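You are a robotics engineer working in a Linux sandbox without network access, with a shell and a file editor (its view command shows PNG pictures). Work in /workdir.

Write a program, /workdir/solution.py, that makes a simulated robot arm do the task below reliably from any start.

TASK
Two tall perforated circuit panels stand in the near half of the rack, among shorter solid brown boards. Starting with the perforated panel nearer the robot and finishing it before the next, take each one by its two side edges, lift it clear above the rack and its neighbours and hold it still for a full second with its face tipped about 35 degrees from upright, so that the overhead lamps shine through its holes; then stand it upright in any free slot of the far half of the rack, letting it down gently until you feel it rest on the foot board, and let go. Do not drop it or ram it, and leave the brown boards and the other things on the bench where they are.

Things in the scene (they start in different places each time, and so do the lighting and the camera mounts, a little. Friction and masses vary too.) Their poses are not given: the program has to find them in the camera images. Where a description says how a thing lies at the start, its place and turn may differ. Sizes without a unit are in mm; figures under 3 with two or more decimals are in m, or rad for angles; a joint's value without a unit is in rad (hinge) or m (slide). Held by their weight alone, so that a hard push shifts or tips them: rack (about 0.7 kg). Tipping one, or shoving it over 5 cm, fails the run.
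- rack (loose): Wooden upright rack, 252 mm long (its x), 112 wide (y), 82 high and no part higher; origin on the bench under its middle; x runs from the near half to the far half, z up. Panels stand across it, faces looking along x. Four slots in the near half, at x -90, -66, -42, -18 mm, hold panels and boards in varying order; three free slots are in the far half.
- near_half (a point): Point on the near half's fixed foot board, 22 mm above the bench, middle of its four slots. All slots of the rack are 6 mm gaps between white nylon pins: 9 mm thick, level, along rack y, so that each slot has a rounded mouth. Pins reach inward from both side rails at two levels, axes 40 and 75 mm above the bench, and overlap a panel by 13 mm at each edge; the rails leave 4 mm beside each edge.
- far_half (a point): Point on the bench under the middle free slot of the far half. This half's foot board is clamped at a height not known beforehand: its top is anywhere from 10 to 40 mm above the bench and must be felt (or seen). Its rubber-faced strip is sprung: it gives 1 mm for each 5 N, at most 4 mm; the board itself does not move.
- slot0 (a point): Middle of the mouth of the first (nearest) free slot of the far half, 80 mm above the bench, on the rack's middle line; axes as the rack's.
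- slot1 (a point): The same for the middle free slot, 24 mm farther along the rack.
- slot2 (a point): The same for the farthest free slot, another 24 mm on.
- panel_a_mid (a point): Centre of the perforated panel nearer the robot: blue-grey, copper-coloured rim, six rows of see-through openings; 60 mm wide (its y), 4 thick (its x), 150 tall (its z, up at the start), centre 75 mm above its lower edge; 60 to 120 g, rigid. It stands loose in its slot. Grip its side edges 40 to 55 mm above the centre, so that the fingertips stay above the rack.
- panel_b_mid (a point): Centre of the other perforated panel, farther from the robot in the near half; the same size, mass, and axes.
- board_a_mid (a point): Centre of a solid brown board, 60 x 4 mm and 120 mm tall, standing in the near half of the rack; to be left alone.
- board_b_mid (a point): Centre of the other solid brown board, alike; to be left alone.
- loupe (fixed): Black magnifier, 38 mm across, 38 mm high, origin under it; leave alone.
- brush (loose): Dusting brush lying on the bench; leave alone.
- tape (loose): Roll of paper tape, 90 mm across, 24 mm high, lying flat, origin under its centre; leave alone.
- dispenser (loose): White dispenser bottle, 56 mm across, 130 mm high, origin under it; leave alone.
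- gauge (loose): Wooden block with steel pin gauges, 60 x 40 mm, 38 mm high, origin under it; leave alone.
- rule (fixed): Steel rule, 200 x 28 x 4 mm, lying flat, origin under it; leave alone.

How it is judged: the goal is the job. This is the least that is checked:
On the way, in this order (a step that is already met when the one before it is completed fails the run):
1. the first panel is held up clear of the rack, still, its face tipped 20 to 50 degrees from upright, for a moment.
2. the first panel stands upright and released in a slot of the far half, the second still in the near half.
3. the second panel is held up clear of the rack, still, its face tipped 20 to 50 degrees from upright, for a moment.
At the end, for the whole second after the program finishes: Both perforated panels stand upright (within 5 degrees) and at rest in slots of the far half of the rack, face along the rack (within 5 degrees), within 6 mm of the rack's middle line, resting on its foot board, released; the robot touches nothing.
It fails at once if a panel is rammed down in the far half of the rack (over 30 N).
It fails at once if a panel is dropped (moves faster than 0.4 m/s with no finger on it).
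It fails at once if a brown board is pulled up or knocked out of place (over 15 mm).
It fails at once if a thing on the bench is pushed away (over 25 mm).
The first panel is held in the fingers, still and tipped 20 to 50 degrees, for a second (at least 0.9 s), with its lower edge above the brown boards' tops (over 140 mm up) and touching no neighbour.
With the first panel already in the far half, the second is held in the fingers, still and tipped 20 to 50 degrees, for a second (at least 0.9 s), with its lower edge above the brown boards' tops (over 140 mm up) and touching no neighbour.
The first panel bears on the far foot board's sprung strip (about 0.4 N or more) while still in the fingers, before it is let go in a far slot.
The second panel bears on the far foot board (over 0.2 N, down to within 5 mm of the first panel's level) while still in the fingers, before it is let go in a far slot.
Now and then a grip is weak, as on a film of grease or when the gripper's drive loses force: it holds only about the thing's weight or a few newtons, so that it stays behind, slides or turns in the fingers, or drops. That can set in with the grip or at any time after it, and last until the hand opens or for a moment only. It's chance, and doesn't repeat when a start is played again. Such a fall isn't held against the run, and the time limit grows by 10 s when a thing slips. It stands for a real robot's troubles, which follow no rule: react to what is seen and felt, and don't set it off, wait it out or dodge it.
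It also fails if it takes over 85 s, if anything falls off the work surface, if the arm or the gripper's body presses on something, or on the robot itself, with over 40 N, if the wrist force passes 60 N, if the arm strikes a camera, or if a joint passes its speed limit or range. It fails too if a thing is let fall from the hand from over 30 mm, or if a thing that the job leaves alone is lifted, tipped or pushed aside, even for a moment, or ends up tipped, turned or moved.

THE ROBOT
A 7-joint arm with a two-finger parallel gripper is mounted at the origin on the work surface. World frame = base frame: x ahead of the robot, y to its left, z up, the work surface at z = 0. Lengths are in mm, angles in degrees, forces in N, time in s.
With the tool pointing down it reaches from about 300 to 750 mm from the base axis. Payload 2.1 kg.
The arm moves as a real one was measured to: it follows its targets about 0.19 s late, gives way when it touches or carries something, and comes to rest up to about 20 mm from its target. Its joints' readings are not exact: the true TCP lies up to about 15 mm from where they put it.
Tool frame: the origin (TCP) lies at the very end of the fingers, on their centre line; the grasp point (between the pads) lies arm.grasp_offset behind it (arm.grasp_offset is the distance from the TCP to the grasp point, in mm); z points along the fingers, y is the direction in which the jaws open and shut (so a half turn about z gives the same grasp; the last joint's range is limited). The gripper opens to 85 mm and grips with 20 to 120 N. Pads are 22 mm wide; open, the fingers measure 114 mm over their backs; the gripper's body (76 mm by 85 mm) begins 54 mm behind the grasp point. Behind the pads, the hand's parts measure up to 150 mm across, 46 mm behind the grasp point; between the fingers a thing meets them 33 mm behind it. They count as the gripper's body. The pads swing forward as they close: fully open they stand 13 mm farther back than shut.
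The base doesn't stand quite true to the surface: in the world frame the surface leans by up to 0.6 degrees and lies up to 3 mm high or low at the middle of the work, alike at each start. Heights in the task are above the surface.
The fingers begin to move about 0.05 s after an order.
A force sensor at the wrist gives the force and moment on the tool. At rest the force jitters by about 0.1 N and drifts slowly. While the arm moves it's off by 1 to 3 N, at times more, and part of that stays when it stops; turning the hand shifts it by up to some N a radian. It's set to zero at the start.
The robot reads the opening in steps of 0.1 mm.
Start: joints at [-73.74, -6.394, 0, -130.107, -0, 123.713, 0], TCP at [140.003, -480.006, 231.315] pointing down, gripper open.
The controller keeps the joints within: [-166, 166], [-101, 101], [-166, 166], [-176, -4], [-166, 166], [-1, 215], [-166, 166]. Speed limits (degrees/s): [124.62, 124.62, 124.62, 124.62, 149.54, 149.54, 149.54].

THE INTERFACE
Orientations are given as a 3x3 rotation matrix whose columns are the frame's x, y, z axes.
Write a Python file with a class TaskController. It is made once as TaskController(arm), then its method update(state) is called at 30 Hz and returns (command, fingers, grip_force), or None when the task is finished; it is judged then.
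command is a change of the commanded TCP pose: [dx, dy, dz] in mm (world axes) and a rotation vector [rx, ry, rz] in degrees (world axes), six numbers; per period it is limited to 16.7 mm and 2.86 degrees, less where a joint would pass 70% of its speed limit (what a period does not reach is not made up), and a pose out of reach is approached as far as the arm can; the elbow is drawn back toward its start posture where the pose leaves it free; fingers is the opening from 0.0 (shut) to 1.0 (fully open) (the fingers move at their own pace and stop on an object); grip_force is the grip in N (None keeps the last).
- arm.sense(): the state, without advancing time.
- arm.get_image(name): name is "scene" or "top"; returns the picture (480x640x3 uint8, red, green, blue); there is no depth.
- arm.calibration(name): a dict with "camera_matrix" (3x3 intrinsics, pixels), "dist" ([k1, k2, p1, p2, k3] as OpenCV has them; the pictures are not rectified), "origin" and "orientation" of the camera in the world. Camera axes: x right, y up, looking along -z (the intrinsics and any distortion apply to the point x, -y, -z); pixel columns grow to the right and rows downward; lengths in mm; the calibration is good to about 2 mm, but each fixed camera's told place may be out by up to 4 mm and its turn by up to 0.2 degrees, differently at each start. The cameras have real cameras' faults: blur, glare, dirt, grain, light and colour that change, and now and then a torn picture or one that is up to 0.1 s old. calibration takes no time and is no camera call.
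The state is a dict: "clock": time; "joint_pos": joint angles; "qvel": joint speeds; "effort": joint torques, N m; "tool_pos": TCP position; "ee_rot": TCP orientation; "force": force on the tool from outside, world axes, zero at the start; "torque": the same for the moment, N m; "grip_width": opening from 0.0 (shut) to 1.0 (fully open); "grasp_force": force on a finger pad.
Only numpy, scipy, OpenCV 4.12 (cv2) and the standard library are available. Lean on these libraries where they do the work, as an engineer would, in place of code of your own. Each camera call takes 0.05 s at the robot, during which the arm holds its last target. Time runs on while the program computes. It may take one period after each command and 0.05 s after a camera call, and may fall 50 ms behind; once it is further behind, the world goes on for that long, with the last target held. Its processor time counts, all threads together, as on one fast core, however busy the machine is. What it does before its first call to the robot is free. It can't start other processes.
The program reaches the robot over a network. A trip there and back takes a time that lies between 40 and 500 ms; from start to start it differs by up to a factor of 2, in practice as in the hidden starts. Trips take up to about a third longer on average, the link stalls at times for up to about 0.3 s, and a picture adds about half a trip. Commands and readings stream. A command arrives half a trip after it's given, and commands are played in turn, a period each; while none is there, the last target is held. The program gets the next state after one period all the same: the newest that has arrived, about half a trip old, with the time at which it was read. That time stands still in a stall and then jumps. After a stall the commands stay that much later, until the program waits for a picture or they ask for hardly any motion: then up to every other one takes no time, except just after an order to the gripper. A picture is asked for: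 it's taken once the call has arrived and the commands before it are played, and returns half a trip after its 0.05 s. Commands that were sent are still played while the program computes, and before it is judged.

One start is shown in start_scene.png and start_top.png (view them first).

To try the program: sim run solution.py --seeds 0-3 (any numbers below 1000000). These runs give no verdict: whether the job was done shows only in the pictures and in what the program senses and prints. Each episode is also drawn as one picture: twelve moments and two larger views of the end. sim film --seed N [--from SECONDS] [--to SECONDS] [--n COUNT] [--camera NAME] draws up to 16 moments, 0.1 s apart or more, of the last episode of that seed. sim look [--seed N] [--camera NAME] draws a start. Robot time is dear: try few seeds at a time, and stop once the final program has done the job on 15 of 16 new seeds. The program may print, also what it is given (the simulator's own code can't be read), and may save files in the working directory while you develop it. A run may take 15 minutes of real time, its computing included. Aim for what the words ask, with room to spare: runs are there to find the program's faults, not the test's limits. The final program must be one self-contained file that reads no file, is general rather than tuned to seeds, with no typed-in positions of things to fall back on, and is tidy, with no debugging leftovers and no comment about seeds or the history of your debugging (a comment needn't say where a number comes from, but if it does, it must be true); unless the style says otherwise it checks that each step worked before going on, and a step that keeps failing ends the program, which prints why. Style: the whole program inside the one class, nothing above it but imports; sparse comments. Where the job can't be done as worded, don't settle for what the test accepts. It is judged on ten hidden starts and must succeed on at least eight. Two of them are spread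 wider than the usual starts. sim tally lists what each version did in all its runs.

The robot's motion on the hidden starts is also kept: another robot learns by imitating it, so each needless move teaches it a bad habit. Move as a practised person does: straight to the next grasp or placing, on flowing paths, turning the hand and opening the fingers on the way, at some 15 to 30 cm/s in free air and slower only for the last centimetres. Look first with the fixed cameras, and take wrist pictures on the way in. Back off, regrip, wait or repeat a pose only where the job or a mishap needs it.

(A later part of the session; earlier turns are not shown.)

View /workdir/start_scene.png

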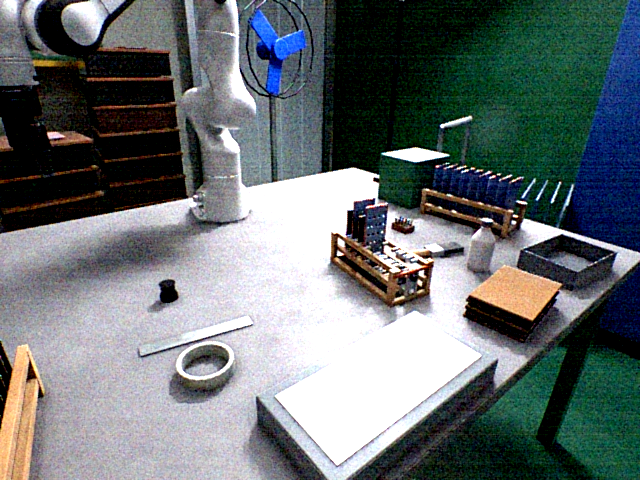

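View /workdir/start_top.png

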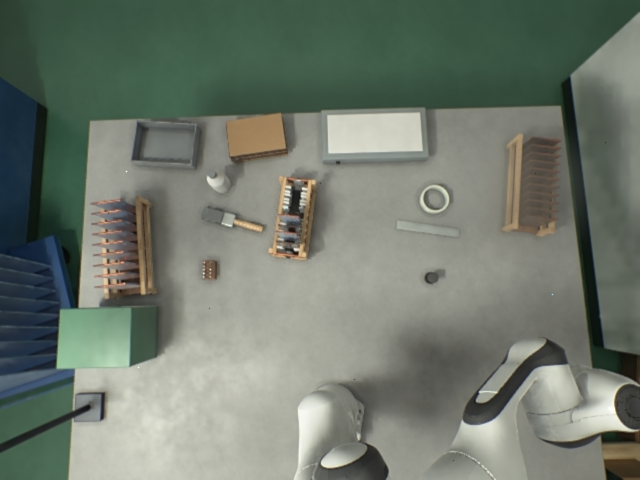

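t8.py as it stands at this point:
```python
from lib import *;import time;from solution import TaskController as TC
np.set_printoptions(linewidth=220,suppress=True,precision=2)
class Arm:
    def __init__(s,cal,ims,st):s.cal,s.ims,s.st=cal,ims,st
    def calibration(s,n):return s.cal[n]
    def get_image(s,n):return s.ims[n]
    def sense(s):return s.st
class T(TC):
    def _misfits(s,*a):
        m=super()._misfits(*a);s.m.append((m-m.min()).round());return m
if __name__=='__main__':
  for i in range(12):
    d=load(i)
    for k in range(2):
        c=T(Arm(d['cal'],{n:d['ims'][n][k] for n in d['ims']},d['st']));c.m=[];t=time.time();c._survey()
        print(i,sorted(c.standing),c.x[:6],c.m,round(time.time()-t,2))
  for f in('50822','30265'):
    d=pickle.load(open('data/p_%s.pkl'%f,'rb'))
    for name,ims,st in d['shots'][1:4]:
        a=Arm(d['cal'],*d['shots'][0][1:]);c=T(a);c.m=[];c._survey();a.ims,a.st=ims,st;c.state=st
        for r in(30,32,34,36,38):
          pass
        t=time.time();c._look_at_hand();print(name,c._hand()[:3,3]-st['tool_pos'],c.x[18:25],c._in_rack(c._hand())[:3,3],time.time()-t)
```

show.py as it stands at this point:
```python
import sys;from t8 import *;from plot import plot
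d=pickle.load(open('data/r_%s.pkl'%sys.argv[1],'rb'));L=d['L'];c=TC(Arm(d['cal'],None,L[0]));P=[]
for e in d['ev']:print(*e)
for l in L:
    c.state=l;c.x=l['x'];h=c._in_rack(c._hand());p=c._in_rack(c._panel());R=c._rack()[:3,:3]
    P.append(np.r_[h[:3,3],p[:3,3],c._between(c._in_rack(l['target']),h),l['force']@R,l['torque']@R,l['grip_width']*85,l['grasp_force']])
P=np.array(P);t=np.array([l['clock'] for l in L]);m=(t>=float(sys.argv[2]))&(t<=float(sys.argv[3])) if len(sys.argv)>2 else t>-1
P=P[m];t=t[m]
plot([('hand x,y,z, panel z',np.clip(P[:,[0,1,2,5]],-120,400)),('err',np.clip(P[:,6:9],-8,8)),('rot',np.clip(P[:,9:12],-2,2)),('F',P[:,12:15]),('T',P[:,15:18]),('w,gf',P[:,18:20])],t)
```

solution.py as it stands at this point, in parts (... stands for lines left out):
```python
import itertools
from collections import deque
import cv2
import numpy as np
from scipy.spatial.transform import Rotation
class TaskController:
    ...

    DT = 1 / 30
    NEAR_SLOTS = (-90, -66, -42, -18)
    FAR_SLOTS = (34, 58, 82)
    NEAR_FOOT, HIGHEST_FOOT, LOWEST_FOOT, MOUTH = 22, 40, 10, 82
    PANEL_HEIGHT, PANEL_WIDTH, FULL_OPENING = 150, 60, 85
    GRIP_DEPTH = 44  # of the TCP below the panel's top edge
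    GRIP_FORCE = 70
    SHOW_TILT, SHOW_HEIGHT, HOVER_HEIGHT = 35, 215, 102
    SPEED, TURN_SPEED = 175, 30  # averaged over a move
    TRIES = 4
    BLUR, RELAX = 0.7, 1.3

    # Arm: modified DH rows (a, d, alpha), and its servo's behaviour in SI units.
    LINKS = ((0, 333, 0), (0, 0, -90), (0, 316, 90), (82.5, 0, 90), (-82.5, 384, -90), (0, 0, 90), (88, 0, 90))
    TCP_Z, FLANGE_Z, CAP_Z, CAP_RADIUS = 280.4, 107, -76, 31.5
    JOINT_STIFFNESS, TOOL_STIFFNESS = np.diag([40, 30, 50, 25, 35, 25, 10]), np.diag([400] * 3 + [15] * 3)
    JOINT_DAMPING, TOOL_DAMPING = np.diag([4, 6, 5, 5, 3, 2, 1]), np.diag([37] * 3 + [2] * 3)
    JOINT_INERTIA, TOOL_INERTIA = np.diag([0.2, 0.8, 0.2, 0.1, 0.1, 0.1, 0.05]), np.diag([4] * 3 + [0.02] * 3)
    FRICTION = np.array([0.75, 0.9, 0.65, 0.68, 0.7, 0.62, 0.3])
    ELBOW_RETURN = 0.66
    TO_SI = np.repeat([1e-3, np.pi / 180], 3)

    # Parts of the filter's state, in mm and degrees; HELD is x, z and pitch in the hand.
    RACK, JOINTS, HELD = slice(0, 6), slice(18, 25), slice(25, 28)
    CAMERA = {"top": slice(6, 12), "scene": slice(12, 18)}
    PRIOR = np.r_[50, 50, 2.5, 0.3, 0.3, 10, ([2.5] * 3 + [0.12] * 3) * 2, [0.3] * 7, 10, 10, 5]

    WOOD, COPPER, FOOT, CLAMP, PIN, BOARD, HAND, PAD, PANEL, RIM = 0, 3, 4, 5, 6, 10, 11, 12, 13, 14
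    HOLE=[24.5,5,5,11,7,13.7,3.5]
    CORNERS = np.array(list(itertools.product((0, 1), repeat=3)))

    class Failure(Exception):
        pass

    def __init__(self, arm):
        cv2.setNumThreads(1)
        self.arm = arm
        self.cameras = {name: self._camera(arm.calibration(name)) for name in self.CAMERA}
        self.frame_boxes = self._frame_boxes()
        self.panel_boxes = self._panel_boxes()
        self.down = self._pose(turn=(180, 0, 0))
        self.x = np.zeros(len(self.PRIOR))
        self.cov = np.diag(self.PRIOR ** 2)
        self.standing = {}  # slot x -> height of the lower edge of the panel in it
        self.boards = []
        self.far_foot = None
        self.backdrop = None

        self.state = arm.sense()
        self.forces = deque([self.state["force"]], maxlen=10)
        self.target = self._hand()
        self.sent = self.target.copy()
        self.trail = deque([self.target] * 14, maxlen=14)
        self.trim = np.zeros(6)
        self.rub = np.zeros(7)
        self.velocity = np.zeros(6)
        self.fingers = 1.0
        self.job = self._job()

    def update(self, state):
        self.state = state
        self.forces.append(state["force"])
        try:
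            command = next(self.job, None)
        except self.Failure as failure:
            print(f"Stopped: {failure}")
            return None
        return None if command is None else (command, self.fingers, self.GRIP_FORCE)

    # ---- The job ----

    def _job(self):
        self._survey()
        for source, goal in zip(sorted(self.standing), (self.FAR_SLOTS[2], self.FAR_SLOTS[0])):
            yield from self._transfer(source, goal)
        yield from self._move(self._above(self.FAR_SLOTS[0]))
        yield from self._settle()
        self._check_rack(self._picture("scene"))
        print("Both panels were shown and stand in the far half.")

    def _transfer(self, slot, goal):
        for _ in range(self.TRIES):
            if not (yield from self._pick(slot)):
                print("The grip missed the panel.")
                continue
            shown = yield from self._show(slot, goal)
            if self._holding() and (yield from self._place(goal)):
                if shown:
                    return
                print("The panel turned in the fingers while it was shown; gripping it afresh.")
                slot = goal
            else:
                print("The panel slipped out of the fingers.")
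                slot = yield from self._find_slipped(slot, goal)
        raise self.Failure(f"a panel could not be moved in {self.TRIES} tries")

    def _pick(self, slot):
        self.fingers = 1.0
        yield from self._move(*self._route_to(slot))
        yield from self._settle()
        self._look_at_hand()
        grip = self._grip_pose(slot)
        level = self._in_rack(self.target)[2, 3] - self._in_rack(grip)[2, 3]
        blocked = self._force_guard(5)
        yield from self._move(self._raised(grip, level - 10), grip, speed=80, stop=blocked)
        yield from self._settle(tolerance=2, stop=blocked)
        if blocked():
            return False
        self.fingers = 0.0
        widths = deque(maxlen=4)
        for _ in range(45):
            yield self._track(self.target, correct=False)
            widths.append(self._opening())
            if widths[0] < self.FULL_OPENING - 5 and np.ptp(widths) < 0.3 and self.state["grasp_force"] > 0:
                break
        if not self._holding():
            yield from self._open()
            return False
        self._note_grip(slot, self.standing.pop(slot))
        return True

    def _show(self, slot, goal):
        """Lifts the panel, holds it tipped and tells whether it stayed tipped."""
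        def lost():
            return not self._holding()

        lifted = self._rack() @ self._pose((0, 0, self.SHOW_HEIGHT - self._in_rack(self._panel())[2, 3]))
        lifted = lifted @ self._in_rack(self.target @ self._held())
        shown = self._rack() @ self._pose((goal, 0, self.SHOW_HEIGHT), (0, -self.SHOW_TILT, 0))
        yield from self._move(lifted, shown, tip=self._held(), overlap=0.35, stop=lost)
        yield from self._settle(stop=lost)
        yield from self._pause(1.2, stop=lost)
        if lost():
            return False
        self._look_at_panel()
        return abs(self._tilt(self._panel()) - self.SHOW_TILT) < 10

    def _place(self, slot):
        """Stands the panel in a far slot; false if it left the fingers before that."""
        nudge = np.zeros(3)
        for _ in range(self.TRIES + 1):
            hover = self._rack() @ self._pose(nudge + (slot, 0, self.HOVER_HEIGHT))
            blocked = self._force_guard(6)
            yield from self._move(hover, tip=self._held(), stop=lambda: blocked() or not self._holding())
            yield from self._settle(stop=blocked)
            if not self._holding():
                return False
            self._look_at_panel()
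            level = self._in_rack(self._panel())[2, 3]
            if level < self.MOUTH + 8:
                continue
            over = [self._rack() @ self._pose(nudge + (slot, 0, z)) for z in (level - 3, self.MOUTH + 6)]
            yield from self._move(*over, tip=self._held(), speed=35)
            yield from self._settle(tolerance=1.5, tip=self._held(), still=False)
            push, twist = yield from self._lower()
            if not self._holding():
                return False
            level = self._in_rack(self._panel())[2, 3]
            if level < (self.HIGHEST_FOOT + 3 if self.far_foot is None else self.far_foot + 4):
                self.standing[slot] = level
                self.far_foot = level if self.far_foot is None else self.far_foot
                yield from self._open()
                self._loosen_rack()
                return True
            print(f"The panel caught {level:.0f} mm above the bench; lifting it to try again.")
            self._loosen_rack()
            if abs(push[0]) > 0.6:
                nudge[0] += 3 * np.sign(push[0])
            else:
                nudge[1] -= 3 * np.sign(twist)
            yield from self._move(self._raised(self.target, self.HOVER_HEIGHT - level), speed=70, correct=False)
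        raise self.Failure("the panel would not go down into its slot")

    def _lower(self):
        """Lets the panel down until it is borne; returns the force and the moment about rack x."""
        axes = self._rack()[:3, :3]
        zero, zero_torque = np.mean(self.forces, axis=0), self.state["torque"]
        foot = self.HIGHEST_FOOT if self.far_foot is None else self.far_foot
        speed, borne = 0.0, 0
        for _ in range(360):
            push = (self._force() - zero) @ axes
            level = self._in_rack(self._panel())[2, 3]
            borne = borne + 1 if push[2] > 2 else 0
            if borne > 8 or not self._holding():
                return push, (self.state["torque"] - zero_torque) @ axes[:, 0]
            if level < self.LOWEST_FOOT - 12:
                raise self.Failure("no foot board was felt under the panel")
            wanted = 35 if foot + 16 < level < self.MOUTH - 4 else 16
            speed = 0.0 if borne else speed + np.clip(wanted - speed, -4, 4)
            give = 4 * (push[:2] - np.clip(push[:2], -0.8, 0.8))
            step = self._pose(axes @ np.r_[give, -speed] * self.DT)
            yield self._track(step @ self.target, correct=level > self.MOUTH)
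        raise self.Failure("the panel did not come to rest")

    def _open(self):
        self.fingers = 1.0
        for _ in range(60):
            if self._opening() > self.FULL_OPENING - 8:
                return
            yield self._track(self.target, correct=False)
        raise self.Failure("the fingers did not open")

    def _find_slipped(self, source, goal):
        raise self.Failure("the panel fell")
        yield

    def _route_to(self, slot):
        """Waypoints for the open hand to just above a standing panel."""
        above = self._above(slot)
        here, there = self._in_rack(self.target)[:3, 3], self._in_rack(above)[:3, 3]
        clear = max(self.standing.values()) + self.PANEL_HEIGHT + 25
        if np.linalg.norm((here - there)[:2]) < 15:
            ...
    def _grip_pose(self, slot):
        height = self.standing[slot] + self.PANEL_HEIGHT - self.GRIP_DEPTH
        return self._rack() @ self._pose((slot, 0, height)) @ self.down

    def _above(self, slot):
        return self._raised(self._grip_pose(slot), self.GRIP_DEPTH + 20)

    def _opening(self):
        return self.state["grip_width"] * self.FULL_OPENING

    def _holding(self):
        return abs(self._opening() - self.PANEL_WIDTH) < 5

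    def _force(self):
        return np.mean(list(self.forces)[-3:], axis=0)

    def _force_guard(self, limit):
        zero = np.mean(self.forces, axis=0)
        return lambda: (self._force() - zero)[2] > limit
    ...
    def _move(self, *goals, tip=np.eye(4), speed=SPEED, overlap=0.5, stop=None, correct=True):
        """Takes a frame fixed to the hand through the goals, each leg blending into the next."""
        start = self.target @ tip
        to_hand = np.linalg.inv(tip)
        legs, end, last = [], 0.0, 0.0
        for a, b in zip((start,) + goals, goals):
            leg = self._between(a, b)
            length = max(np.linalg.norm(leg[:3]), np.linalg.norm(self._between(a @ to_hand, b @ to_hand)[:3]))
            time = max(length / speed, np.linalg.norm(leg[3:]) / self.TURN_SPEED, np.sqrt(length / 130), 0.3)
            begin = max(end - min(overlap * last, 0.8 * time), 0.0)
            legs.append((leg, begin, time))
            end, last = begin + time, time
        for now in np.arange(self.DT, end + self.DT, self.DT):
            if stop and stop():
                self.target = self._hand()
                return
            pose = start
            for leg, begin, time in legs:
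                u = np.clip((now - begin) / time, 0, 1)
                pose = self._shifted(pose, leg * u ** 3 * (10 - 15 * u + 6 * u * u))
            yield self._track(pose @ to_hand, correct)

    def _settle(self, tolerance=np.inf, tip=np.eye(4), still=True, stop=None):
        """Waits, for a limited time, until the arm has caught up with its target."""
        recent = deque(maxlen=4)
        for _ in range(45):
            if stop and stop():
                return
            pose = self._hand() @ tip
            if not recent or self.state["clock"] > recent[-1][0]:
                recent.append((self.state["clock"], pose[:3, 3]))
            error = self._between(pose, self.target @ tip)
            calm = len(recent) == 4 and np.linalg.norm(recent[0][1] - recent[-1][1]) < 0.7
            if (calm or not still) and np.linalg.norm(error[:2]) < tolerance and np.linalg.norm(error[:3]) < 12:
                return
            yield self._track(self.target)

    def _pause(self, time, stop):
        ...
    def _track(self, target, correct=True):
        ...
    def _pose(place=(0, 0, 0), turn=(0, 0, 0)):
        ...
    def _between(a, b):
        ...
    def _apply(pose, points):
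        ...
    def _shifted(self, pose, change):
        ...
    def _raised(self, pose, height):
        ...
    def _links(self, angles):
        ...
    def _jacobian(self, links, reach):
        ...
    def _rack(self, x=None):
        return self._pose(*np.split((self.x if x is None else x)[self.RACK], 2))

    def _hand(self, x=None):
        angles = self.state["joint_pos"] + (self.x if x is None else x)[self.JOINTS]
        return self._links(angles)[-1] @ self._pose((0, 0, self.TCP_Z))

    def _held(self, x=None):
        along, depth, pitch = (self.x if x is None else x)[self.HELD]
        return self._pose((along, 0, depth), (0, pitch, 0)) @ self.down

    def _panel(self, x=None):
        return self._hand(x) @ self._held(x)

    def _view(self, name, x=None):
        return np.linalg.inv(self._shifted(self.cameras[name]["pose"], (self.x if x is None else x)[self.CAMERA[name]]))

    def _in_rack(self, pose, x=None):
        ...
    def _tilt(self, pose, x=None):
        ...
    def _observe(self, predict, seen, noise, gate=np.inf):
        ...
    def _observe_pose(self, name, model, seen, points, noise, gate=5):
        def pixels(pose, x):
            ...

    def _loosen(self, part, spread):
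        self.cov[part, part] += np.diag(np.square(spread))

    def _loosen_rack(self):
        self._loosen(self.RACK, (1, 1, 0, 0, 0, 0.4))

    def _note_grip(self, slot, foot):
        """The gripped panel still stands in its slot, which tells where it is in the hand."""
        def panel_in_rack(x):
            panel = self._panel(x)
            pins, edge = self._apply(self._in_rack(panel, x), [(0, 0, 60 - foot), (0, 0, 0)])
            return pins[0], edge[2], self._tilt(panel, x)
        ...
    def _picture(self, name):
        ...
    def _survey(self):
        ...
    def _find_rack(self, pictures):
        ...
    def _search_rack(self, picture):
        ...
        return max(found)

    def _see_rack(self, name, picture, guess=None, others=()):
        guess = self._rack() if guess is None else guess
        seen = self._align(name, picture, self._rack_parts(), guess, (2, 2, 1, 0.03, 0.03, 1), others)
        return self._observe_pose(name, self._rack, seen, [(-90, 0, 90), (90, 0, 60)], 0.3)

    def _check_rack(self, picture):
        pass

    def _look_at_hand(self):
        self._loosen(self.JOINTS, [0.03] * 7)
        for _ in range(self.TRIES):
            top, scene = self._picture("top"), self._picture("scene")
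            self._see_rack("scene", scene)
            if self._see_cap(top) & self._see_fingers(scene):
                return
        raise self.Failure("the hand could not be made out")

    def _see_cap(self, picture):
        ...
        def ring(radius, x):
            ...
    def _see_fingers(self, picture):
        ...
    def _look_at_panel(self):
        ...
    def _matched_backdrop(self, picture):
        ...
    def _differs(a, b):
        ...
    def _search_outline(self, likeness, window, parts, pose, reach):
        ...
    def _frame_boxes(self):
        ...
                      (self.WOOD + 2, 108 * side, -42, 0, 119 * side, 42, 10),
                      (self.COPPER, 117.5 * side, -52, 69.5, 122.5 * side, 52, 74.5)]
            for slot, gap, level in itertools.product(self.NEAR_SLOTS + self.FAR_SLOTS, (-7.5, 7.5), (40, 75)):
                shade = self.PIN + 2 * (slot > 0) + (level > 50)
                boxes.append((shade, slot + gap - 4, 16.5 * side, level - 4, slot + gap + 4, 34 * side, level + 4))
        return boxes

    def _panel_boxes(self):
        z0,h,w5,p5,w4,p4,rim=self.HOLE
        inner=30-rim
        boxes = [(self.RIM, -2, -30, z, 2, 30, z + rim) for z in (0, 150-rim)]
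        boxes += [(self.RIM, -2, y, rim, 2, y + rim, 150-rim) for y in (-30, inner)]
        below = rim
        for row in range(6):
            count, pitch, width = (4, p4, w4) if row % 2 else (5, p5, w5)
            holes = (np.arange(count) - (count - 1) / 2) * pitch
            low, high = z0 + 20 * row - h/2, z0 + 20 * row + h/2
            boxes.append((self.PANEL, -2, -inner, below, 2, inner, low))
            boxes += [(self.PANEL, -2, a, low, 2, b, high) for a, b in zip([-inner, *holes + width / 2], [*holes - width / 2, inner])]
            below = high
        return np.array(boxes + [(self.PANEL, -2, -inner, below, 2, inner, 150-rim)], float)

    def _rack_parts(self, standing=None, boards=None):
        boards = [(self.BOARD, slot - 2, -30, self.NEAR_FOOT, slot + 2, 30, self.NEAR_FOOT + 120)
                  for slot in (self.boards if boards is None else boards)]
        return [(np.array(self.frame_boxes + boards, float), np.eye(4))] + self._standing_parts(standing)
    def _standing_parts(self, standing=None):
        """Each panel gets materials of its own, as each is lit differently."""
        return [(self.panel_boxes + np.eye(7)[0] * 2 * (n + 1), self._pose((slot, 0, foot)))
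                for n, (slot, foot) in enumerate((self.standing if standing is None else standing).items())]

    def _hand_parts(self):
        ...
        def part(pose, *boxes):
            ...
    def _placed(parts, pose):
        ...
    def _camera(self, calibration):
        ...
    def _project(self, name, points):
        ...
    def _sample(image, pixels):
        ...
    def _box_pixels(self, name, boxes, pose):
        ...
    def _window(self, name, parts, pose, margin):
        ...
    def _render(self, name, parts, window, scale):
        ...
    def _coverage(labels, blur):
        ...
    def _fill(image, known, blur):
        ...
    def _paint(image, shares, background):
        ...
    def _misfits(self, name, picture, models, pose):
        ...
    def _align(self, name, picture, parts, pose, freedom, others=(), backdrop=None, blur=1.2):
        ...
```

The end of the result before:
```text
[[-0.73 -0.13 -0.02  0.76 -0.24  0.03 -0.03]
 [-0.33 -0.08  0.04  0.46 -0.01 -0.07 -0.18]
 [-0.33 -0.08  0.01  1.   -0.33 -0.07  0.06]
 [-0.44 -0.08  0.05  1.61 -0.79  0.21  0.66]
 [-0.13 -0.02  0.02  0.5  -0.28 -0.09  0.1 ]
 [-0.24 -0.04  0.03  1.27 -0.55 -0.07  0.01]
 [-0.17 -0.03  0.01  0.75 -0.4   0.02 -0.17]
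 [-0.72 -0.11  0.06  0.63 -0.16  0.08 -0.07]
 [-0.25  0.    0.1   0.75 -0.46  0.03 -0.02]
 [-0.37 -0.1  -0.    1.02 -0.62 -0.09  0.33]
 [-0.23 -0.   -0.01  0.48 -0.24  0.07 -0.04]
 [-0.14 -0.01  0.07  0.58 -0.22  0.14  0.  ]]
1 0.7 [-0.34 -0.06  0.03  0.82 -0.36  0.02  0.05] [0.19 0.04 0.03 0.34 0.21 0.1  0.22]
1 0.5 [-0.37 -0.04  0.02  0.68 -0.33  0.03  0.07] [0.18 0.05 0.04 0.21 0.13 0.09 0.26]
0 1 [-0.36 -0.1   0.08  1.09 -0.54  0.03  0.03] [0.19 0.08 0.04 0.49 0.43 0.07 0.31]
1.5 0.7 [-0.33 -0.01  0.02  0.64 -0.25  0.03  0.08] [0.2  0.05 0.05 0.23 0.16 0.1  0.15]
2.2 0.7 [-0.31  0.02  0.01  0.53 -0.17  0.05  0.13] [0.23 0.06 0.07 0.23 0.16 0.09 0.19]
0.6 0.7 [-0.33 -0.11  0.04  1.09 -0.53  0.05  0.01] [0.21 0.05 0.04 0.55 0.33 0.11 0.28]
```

```bash
cd /workdir; cat > ed.py <<'E'
import re
s=open('solution.py').read()
def rep(a,b):
    global s
    assert a in s,a
    s=s.replace(a,b)
def repdef(name,new):
    global s
    m=re.search(r"(    @staticmethod\n)?    def %s\(.*?(?=\n    (def |@static|# ----)|\Z)"%name,s,re.S);assert m,name
    s=s[:m.start()]+(new.strip('\n')+'\n' if new else '')+s[m.end()+(0 if new else 1):]
def save():open('solution.py','w').write(s)
E
cat > e1.py <<'E'
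from ed import *
rep("\n    HOLE=[24.5,5,5,11,7,13.7,3.5]","")
rep("BLUR, RELAX = 0.7, 1.3","BLUR, RELAX = 0.6, 1.3")
rep("    TRIES = 4\n","    TRIES = 4\n    NUDGES = ((4.5, -2), (-4.5, 2), (3, 4), (-3, -4))\n")
rep("    GRIP_FORCE = 70\n","    PAD_Z = -24  # middle of the pads in the TCP's frame, when they hold a panel\n    GRIP_FORCE = 70\n")
rep("        self.far_foot = None\n","        self.source = {}  # the same for the slot that the held panel came from\n        self.far_foot = None\n        self.sagged = False\n")
rep("""        self.forces.append(state["force"])
""","""        self.forces.append(state["force"])
        self.sagged |= self._grip_is_weak()
""")
repdef("_panel_boxes",'''
    def _panel_boxes(self):
        boxes = [(self.RIM, -2, -30, z, 2, 30, z + 3.5) for z in (0, 146.5)]
        boxes += [(self.RIM, -2, y, 3.5, 2, y + 3.5, 146.5) for y in (-30, 26.5)]
        below = 3.5
        for row in range(6):
            count, pitch, width = (4, 13.7, 7) if row % 2 else (5, 11, 5)
            holes = (np.arange(count) - (count - 1) / 2) * pitch
            shade, low, high = self.PANEL + row // 2, 22 + 20 * row, 27 + 20 * row
            webs = zip([-26.5, *holes + width / 2], [*holes - width / 2, 26.5])
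            boxes += [(shade, -2, -26.5, below, 2, 26.5, low)] + [(shade, -2, a, low, 2, b, high) for a, b in webs]
            below = high
        return np.array(boxes + [(shade, -2, -26.5, below, 2, 26.5, 146.5)], float)
''')
rep("PAD, PANEL, RIM = 0,","PAD, RIM, PANEL = 0,");rep("* 2 * (n + 1)","* 4 * (n + 1)")
repdef("_job",'''
    def _job(self):
        self._survey()
        goals = self.FAR_SLOTS[2], self.FAR_SLOTS[0]
        for source, goal in zip(sorted(self.standing), goals):
            yield from self._transfer(source, goal)
        yield from self._move(self._above(goals[-1]))
        yield from self._settle()
        self._check_standing()
        print("Both panels were shown and stand in the far half.")
''')
repdef("_transfer",'''
    def _transfer(self, slot, goal):
        for _ in range(self.TRIES):
            if not (yield from self._reach(slot)) or not (yield from self._lift(slot, goal)):
                print("The fingers did not get the panel.")
                continue
            shown = yield from self._show(goal)
            if self._holding() and (yield from self._place(goal)):
                if shown:
                    return
                print("The panel turned in the fingers while it was shown; gripping it afresh.")
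                slot = goal
            else:
                print("The panel slipped out of the fingers.")
                slot = yield from self._find_slipped()
        raise self.Failure(f"a panel could not be moved in {self.TRIES} tries")
''')
repdef("_pick",'''
    def _reach(self, slot):
        """Brings the open fingers down beside the panel's edges; false if they hit something."""
        yield from self._move(*self._route_to(slot))
        yield from self._settle()
        self._check_standing(self._look_at_hand(), remeasure=slot if slot in self.FAR_SLOTS else None)
        grip = self._grip_pose(slot)
        height = self._in_rack(self._hand())[2, 3] - self._in_rack(grip)[2, 3]
        blocked = self._force_guard(5)
        self._restart()
        yield from self._move(self._raised(grip, height - 10), grip, speed=80, stop=blocked)
        yield from self._settle(tolerance=2, stop=blocked)
        return not blocked()

    def _lift(self, slot, goal):
        """Grips the panel and carries it to where it is shown; false if the fingers close on nothing."""
        for retries in reversed(range(self.TRIES)):
            if not (yield from self._close()):
                yield from self._open()
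                return False
            self._note_grip(slot)
            gripped = self.target

            def failing():
                in_slot = self._in_rack(self.target @ self._held())[2, 3] < self.MOUTH - 12
                return not self._holding() or (retries and in_slot and self._grip_is_weak())

            lifted = self._raised(gripped @ self._held(), self.SHOW_HEIGHT - self.source[slot])
            arrived = yield from self._move(lifted, self._show_pose(goal), tip=self._held(), overlap=0.35, stop=failing)
            if arrived or not self._holding():
                return True
            print("The grip went weak; setting the panel back to grip it again.")
            yield from self._move(gripped, speed=70, correct=False)
            yield from self._settle(correct=False)
            yield from self._open()
            self.standing.update(self.source)
''')
repdef("_show",'''
    def _show(self, goal):
        """Holds the panel still and tipped; false if it did not stay so."""
        def lost():
            return not self._holding()

        for _ in range(3):
            yield from self._settle(stop=lost)
            yield from self._pause(1.2, stop=lost)
            if lost():
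                return False
            self._look_at_panel()
            clear = self._in_rack(self._panel())[2, 3] > self.SHOW_HEIGHT - 25
            if clear and abs(self._tilt(self._panel()) - self.SHOW_TILT) < 8:
                return True
            if abs(self.x[self.HELD][2]) > 20:
                return False
            print("The panel shifted in the fingers; making up for it.")
            yield from self._move(self._show_pose(goal), tip=self._held(), stop=lost)
        return False
''')
repdef("_place",'''
    def _place(self, slot):
        """Stands the panel in a far slot; false if it left the fingers before that."""
        nudges, aim, caught = list(self.NUDGES), np.array([slot, 0.0]), False
        for _ in range(2 * self.TRIES):
            blocked = self._force_guard(6)
            hover = self._rack() @ self._pose((*aim, self.HOVER_HEIGHT))
            yield from self._move(hover, tip=self._held(), stop=lambda: blocked() or not self._holding())
            yield from self._settle(stop=blocked)
            if not self._holding():
                return False
            believed = self._in_rack(self._panel())
            self._look_at_panel(with_rack=True)
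            seen = self._in_rack(self._panel())
            shift = np.linalg.norm((seen - believed)[:2, 3])
            if seen[2, 3] < self.MOUTH + 8 or shift > 12:
                caught = False
                continue
            if caught and shift < 3:
                if not nudges:
                    break
                aim = np.add((slot, 0), nudges.pop(0))
            self._restart()
            yield from self._move(self._rack() @ self._pose((*aim, self.MOUTH + 7)), tip=self._held(), speed=25)
            yield from self._settle(tolerance=1.5, tip=self._held(), still=False)
            yield from self._lower()
            self._loosen(self.RACK, (1, 1, 0, 0, 0, 0.4))
            if not self._holding():
                return False
            level = self._in_rack(self._panel())[2, 3]
            if level < self.HIGHEST_FOOT + 6:
                self.standing[slot] = self.far_foot = level
                yield from self._open()
                return True
            print(f"The panel caught {level:.0f} mm above the bench; lifting it to try again.")
            caught = True
            self._restart()
            if level < self.MOUTH - 6:
                yield from self._move(self._raised(self.target, self.MOUTH + 5 - level), speed=70, correct=False)
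        raise self.Failure("the panel would not go down into its slot")
''')
repdef("_lower",'''
    def _lower(self):
        """Lets the panel down, giving way sideways, until something bears it."""
        axes, zero = self._rack()[:3, :3], np.mean(self.forces, axis=0)
        foot = self.HIGHEST_FOOT if self.far_foot is None else self.far_foot
        speed, borne = 0.0, deque(maxlen=7)
        for _ in range(360):
            push = (self._force() - zero) @ axes
            level = self._in_rack(self._panel())[2, 3]
            if push[2] > (2 if borne else 2.8):
                borne.append((self.state["clock"], level))
            else:
                borne.clear()
            if not self._holding() or (borne and borne[-1][0] - borne[0][0] > 0.15 and borne[0][1] - level < 0.6):
                return
            if level < self.LOWEST_FOOT - 18:
                raise self.Failure("no foot board was felt under the panel")
            wanted = 35 if foot + 16 < level < self.MOUTH - 4 else 16
            speed = 0.0 if borne else speed + np.clip(wanted - speed, -4, 4)
            give = 4 * (push[:2] - np.clip(push[:2], -1, 1))
            step = self._pose(axes @ np.r_[give, -speed] * self.DT)
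            yield self._track(step @ self.target, correct=level > self.MOUTH)
        raise self.Failure("the panel did not come to rest")

    def _close(self):
        self.fingers = 0.0
        widths = deque(maxlen=4)
        for _ in range(45):
            yield self._track(self.target, correct=False)
            widths.append(self._opening())
            if widths[0] < self.FULL_OPENING - 5 and np.ptp(widths) < 0.3 and self.state["grasp_force"] > 0:
                break
        return self._holding()
''')
repdef("_find_slipped",'''
    def _find_slipped(self):
        """Looks in the free slots for a panel that has left the fingers."""
        yield from self._open()
        yield from self._move(self._raised(self.target, max(0, 240 - self._in_rack(self.target)[2, 3])))
        yield from self._settle()
        picture = self._picture("scene")
        self._loosen(self.RACK, (2, 2, 0, 0, 0, 1))
        self._see_rack("scene", picture)
        places = [(slot, self.NEAR_FOOT) for slot in self.NEAR_SLOTS] + list(itertools.product(self.FAR_SLOTS, (15, 25, 35)))
        place = self._find_panel(picture, [(slot, foot) for slot, foot in places if slot not in {*self.standing, *self.boards}])
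        if place is None:
            raise self.Failure("the panel fell and does not stand in any slot")
        self.standing[place[0]] = place[1]
        return place[0]
''')
rep("    def _opening(self):",'''    def _show_pose(self, slot):
        return self._rack() @ self._pose((slot, 0, self.SHOW_HEIGHT), (0, -self.SHOW_TILT, 0))

    def _opening(self):''')
rep("    def _force(self):",'''    def _grip_is_weak(self):
        return self.state["grasp_force"] < 0.5 * self.GRIP_FORCE

    def _force(self):''')
rep('''each leg blending into the next."""''','''each leg blending into the next; false if stopped."""''')
rep("""                self.target = self._hand()
                return
""","""                self._restart()
                return False
""")
rep("""            yield self._track(pose @ to_hand, correct)
""","""            yield self._track(pose @ to_hand, correct)
        return True

    def _restart(self):
        self.target = self._hand()
        self.trail.extend([self.target] * self.trail.maxlen)
""")
rep("still=True, stop=None):","still=True, stop=None, correct=True):");rep("            yield self._track(self.target)\n","            yield self._track(self.target, correct)\n")
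repdef("_held",'''
    def _held(self, x=None):
        along, depth, pitch = (self.x if x is None else x)[self.HELD]
        return self._pose((along, 0, self.PAD_Z), (0, -pitch, 0)) @ self._pose((0, 0, depth)) @ self.down
''')
rep("HELD is x, z and pitch in the hand.","HELD is the panel's offset\n    # across the pads, its length beyond their middle and its turn about that middle.")
repdef("_loosen_rack","")
repdef("_note_grip",'''
    def _note_grip(self, slot):
        """The gripped panel still stands in its slot, which tells where it is in the hand."""
        def panel_in_rack(x):
            panel = self._panel(x)
            pins, edge = self._apply(self._in_rack(panel, x), [(0, 0, 60 - foot), (0, 0, 0)])
            return pins[0], edge[2], self._tilt(panel, x)

        foot = self.standing.pop(slot)
        self.source, self.sagged = {slot: foot}, False
        self.x[self.HELD] = 0, self.PANEL_HEIGHT - self.GRIP_DEPTH - self.PAD_Z, 0
        self._loosen(self.HELD, (30, 30, 15))
        self._observe(panel_in_rack, (slot, foot, 0), (0.5, 0.3 if slot in self.NEAR_SLOTS else 1.5, 0.8))
        self.trim += self._between(self._hand(), self.target)
        self._restart()
''')
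repdef("_check_rack",'''
    def _find_panel(self, picture, places, others=None):
        """The (slot, foot) at which a further panel best explains the picture, if any does."""
        others = self.standing if others is None else others
        models = [self._rack_parts(others)] + [self._rack_parts({**others, slot: foot}) for slot, foot in places]
        misfit = self._misfits("scene", picture, models, self._rack())
        return places[np.argmin(misfit[1:])] if misfit[1:].min() < misfit[0] - 30 else None

    def _check_standing(self, picture=None, remeasure=None):
        """Makes sure that the panels put into the far half stand there."""
        for slot in set(self.standing) & set(self.FAR_SLOTS):
            others = {other: foot for other, foot in self.standing.items() if other != slot}
            feet = range(self.LOWEST_FOOT, self.HIGHEST_FOOT + 1, 3) if slot == remeasure else [self.standing[slot]]
            for _ in range(self.TRIES):
                picture = self._picture("scene") if picture is None else picture
                place = self._find_panel(picture, [(slot, foot) for foot in feet], others)
                if place:
                    self.standing[slot] = place[1]
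                    break
                picture, feet = None, range(self.LOWEST_FOOT, self.HIGHEST_FOOT + 1, 3)
            else:
                raise self.Failure("a panel is not seen standing where it was put")
''')
rep("""            if self._see_cap(top) & self._see_fingers(scene):
                return
""","""            if self._see_cap(top) & self._see_fingers(scene):
                return scene
""")
repdef("_look_at_panel",'''
    def _look_at_panel(self, with_rack=False):
        """Measures the held panel, which a weak grip may have let slide or turn."""
        self._loosen(self.JOINTS, [0.04] * 7)
        carried = [(self.panel_boxes, np.eye(4))]
        for _ in range(3):
            picture = self._picture("scene")
            hand = self._placed(self._hand_parts(), self._hand())
            if with_rack:
                self._see_rack("scene", picture, others=hand + self._placed(carried, self._panel()))
            backdrop = self._matched_backdrop(picture)
            score, guess = self._search_panel(picture, backdrop, hand)
            if score < 0.15:
                continue
            in_front = self._standing_parts({slot: foot for slot, foot in self.standing.items()
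                                             if slot > self._in_rack(guess)[0, 3]})
            seen = self._align("scene", picture, carried, guess, (3, 0.1, 3, 0.02, 2, 0.02),
                               hand + self._placed(in_front, self._rack()), backdrop)
            for slip in ((0.2, 0.3, 0.5), (1, 2, 4), (4, 15, 20))[self.sagged:]:
                self._loosen(self.HELD, slip)
                if self._observe_pose("scene", self._panel, seen, [(0, 0, 10), (0, 0, 120)], (0.4, 0.6) * 2, gate=3.5):
                    self.sagged = False
                    self._renew_backdrop(picture, backdrop, hand + self._placed(carried, seen))
                    return
        print("The held panel could not be made out; going by feel.")

    def _search_panel(self, picture, backdrop, hand):
        """Tries the ways in which the panel can hang in the fingers against what changed in the picture."""
        hidden = self._silhouette(hand + self._placed(self._standing_parts({**self.standing, **self.source}), self._rack()), 1)
        changed = np.where(hidden, 0, self._differs(picture, backdrop) - 0.5)
        held = np.mgrid[-4:5:4, 118:168:3, -44:45:2].reshape(3, -1).T + (self.x[self.HELD][0], 0, 0)
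        along, depth, pitch = held[:, :1], held[:, 1:2], np.radians(held[:, 2:])
        y, z = np.array([(-32, 30, -32, 30), (0, 0, 100, 100)])
        corners = np.dstack([along - (depth - z) * np.sin(pitch), 0 * depth - y, self.PAD_Z + (depth - z) * np.cos(pitch)])
        corners = self._project("scene", self._apply(self._view("scene") @ self._hand(), corners))

        def mean_change(across, up):
            u, v = (grid.ravel() for grid in np.meshgrid(across, up))
            blend = np.c_[(1 - u) * (1 - v), u * (1 - v), (1 - u) * v, u * v]
            return self._sample(changed, blend @ corners).mean(axis=1)

        across, up = np.linspace(0.06, 0.94, 6), np.linspace(0.03, 1, 16)
        score = mean_change(across, up) - 0.5 * mean_change((-0.2, -0.09, 1.09, 1.2), up) - 0.2 * mean_change(across, (-0.04, -0.1))
        score -= 0.002 * np.abs(held - self.x[self.HELD]).sum(axis=1)
        x = self.x.copy()
        x[self.HELD] = held[np.argmax(score)]
        return score.max(), self._panel(x)

    def _silhouette(self, parts, margin):
        window = self._window("scene", parts, np.eye(4), 2)
        mask = np.zeros((480, 640), np.uint8)
        mask[window] = self._render("scene", self._placed(parts, self._view("scene")), window, 1)[0] > 0
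        return cv2.dilate(mask, None, iterations=margin) > 0

    def _renew_backdrop(self, picture, backdrop, moving):
        """Brings the rack's part of the backdrop up to date, except where the moving parts hide it."""
        fresh = np.zeros((480, 640), bool)
        fresh[self._window("scene", self._rack_parts({**self.standing, **self.source}), self._rack(), 3)] = True
        fresh &= ~self._silhouette(moving, 4)
        self.backdrop = np.where(fresh[..., None], picture, backdrop)
''')
save()
E
python3 e1.py; cat > replay.py <<'E'
import sys;from t8 import *
from multiprocessing import Pool
class RA:
    def __init__(s,d):s.d=d;s.st=d['L'][0];s.i=0
    def calibration(s,n):return s.d['cal'][n]
    def sense(s):return s.st
    def get_image(s,n):
        S=s.d['shots'];k=s.i
        if k<len(S) and S[k]['n']==n and S[k]['st']['clock']<s.t+1.5:s.i+=1
        else:k=max(j for j in range(s.i) if S[j]['n']==n)
        s.st=S[k]['st'];s.im=S[k]['im'];return s.im
class T(TC):
    def _search_panel(s,*a):
        r=super()._search_panel(*a);s.sc=r[0];s.g=r[1];return r
    def _observe(s,predict,seen,noise,gate=np.inf):
        s.e=np.ravel(seen)-np.ravel(predict(s.x));ok=super()._observe(predict,seen,noise,gate);s.oks.append(int(ok));return ok
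    def _misfits(s,*a):
        m=super()._misfits(*a);s.m=(m-m.min()).round();return m
def go(tag):
    d=pickle.load(open('data/r_%s.pkl'%tag,'rb'));a=RA(d);c=T(a);out=[tag];L=d['L'];ims=[];c.oks=[]
    ev=[(s['st']['clock'],'shot',k) for k,s in enumerate(d['shots'])]
    for p,l in zip(L,L[1:]):
        if l['f']==0 and '_move' in l['names'] and p['names'][-1] in('_pick','_close'):ev.append((l['clock'],'grip',l))
        if '_lower' in p['names'] and '_lower' not in l['names']:ev.append((l['clock'],'down',l))
        if l['f']==0 and l['grasp_force']<35 and p['grasp_force']>35:ev.append((l['clock'],'sag',l))
    for t,k,v in sorted(ev,key=lambda e:e[0]):
        a.t=t;c.oks=[];t0=time.process_time()
        if k=='shot':
            if v<a.i:continue
            s=d['shots'][v];w=s['who'];c.state=s['st']
            if w=='_survey':c._survey();continue
            c.standing=dict(s['standing'])
            if w=='_look_at_hand':
                p=c._look_at_hand();e=c.e;c.m=None;c._check_standing(p);out.append(' %.1f hand %s %s %s cpu %.2f'%(t,c.oks,e,c.m,time.process_time()-t0))
            elif w=='_look_at_panel':
                b=c._in_rack(c._panel())[:3,3];c._look_at_panel(b[2]<150);out.append(' %.1f panel %.2f %s px %s moved %s held %s cpu %.2f'%(t,c.sc,c.oks,c.e,c._in_rack(c._panel())[:3,3]-b,c.x[c.HELD],time.process_time()-t0));ims.append((a.im,c._view('scene')@c._panel()))
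            else:
                a.get_image('scene');c._check_standing(a.im.astype(np.float32));out.append(' check %s'%c.m)
        else:
            c.state=v
            if k=='grip':
                x=c._in_rack(c._hand())[0,3];sl=min(c.NEAR_SLOTS+c.FAR_SLOTS,key=lambda s:abs(s-x));c.standing.setdefault(sl,22);c._note_grip(sl);out.append(' grip %s %s'%(c._in_rack(c._hand())[:3,3],c.x[c.HELD]))
            elif k=='sag':c.sagged=True;out.append(' sag')
            else:out.append(' DOWN %s tilt %.1f'%(c._in_rack(c._panel())[:3,3],c._tilt(c._panel())));c._loosen(c.RACK,(1,1,0,0,0,.4))
    return '\n'.join(out)
if __name__=='__main__':
    for r in Pool(4).map(go,sys.argv[1:]):print(r)
E
OMP_NUM_THREADS=1 python3 replay.py 69769 30265 92893 91975 50822
```

```text
69769
 4.6 hand [1, 1, 1] [ 0.67 -0.91] None cpu 0.15
 grip [-66.02  -0.63 126.84] [  0.07 128.85   0.11]
 sag
 10.7 panel 0.59 [1] px [-1.45  0.97  0.71 -0.47] moved [-6.75  0.71 -3.99] held [  1.76 128.67   4.02] cpu 0.07
 12.3 panel 0.46 [1, 1] px [0.46 1.19 0.81 1.51] moved [ 0.9   0.67 -1.65] held [  4.33 128.79   3.97] cpu 0.19
 DOWN [75.08  0.85 79.46] tilt -3.9
 15.3 panel 0.47 [1, 1] px [ 0.2  -0.17  0.45 -0.07] moved [-0.04  0.64  0.06] held [  4.54 128.74   4.1 ] cpu 0.19
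 DOWN [73.71  1.99 79.68] tilt -4.2
 19.0 panel 0.52 [1, 1] px [0.04 0.04 0.22 0.21] moved [-0.15  0.32 -0.15] held [  4.69 128.77   4.17] cpu 0.18
 DOWN [70.77  4.86 79.44] tilt -4.4
 21.8 panel 0.46 [1, 1] px [0.01 0.17 0.18 0.38] moved [-0.15  0.07 -0.3 ] held [  4.82 128.85   4.21] cpu 0.18
 DOWN [69.55  5.26 78.83] tilt -4.4
 25.2 panel 0.46 [1, 1] px [-0.02 -0.12  0.12  0.01] moved [-0.18 -0.    0.02] held [  4.84 128.85   4.3 ] cpu 0.18
 DOWN [67.22  5.34 78.62] tilt -4.2
30265
 5.5 hand [1, 1, 1] [0.23 1.04] None cpu 0.11
 grip [-65.73  -1.12 127.84] [ -0.14 129.84   0.3 ]
 sag
 11.4 panel 0.48 [1] px [-0.93  1.13  0.84  0.17] moved [-2.51  0.45 -2.74] held [  1.26 130.84   2.36] cpu 0.09
 13.3 panel 0.46 [1, 0, 1] px [-0.22 -0.82  2.46 -0.25] moved [-2.1   2.79  0.85] held [  5.01 129.29   4.62] cpu 0.14
 DOWN [80.82  2.92 41.63] tilt -4.0
 19.6 hand [1, 1, 1] [-0.24 -0.18] [248.   0.] cpu 0.13
 grip [-17.32   0.82 128.41] [ -0.63 130.41   0.11]
 sag
 25.9 panel 0.45 [1] px [-0.07 -0.06 -0.95  0.59] moved [ 0.4  -0.6   0.28] held [ -2.61 130.18  -0.83] cpu 0.10
 27.5 panel 0.49 [1, 1] px [-0.76  0.01 -0.04  0.2 ] moved [-1.23 -0.48 -0.24] held [ -2.64 130.42  -0.24] cpu 0.15
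 DOWN [34.67  0.52 78.85] tilt 0.9
 30.8 panel 0.51 [1, 1] px [ 0.82 -1.02 -0.22 -1.34] moved [1.12 0.42 1.35] held [ -3.18 129.92  -0.84] cpu 0.15
 DOWN [33.6   1.16 81.03] tilt 1.2
 34.5 panel 0.50 [1, 1] px [-0.2   0.4  -0.76  0.38] moved [-0.07 -0.66 -0.46] held [ -3.52 130.04  -1.04] cpu 0.15
 DOWN [32.   -2.72 80.56] tilt 1.4
 37.5 panel 0.50 [1, 1] px [ 2.23 -0.32  1.03 -0.75] moved [3.64 1.   1.11] held [ -3.3  129.95  -2.18] cpu 0.15
 DOWN [34.35 -1.32 81.66] tilt 2.7
 41.3 panel 0.46 [1, 1] px [-0.26 -1.24 -0.37 -1.34] moved [-0.61 -0.06  1.17] held [ -3.6  129.5   -1.95] cpu 0.15
 DOWN [29.47 -1.56 83.48] tilt 2.5
92893
 5.5 hand [1, 1, 1] [-0.19 -0.48] None cpu 0.13
 grip [-88.59  -1.39 127.4 ] [ -1.29 129.39   0.28]
 10.8 panel 0.69 [1] px [ 1.06 -0.47  0.86 -0.51] moved [0.63 1.83 0.83] held [  0.32 129.28   0.05] cpu 0.06
 12.8 panel 0.51 [1, 1] px [ 0.56 -0.28  0.73 -0.35] moved [0.14 1.68 0.33] held [  1.02 128.96   0.09] cpu 0.13
 DOWN [82.4   2.86 32.74] tilt 0.1
 18.6 hand [1, 1, 1] [-0.39  0.21] [402.   0.] cpu 0.15
 grip [-17.47   0.82 127.73] [ -0.54 129.74  -0.05]
 23.9 panel 0.67 [1] px [ 0.03 -0.1  -0.08 -0.01] moved [0.06 0.02 0.09] held [ -0.66 129.68  -0.15] cpu 0.06
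 25.5 panel 0.40 [1, 1] px [ 0.33 -0.11  0.09 -0.23] moved [0.37 0.52 0.19] held [ -0.62 129.57  -0.34] cpu 0.15
 DOWN [33.35  1.6  32.63] tilt 0.5
 check [440.   0.]
91975
 5.1 hand [1, 1, 1] [-0.55  0.08] None cpu 0.12
 grip [-89.26   0.33 126.73] [ -0.67 128.72   0.15]
 10.6 panel 0.45 [1] px [ 0.54 -0.91  0.61 -1.14] moved [-0.32  1.3   0.97] held [  1.38 127.89   0.23] cpu 0.07
 12.2 panel 0.43 [1, 1] px [0.05 0.15 1.01 0.63] moved [-0.63  0.85 -0.54] held [  3.24 127.43   0.69] cpu 0.17
 DOWN [80.55  1.58 24.26] tilt -0.6
 18.6 hand [1, 1, 1] [-0.06 -0.04] [908.   0.] cpu 0.11
 grip [-42.72   0.85 126.68] [  0.64 128.68  -0.18]
 23.9 panel 0.48 [1] px [-0.14 -0.58 -0.36 -0.33] moved [-0.04 -0.08  0.39] held [  0.53 128.2   -0.42] cpu 0.08
 25.5 panel 0.19 [1, 1] px [0.38 0.69 0.42 0.69] moved [ 0.65  0.4  -0.53] held [  1.59 128.21  -0.62] cpu 0.16
 DOWN [34.09  0.62 23.68] tilt 0.4
 check [662.   0.]
50822
 4.5 hand [1, 1, 1] [0.14 0.78] None cpu 0.15
 grip [-66.3   -0.24 126.43] [  0.31 128.43   0.01]
 10.6 panel 0.44 [1] px [ 0.16  0.11  0.47 -0.19] moved [-0.1   0.41 -0.11] held [  1.03 128.45   0.27] cpu 0.09
 12.3 panel 0.57 [1, 1] px [-0.1   0.19  1.08  0.72] moved [-0.54  0.6  -0.63] held [  2.42 128.34   0.97] cpu 0.18
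 DOWN [79.83 -0.56 27.47] tilt -0.8
 18.7 hand [1, 1, 1] [-0.16  0.21] [646.   0.] cpu 0.19
 grip [-42.37  -0.29 127.15] [  0.34 129.15  -0.08]
 24.3 panel 0.45 [1] px [ 0.15 -0.16  0.23 -0.31] moved [0.04 0.27 0.19] held [  0.86 129.02  -0.01] cpu 0.10
 26.0 panel 0.36 [1, 1] px [0.52 0.5  0.25 0.37] moved [ 0.89  0.43 -0.38] held [  1.09 129.08  -0.3 ] cpu 0.20
 DOWN [33.66  1.93 27.5 ] tilt 0.4
 check [952.   0.]
```

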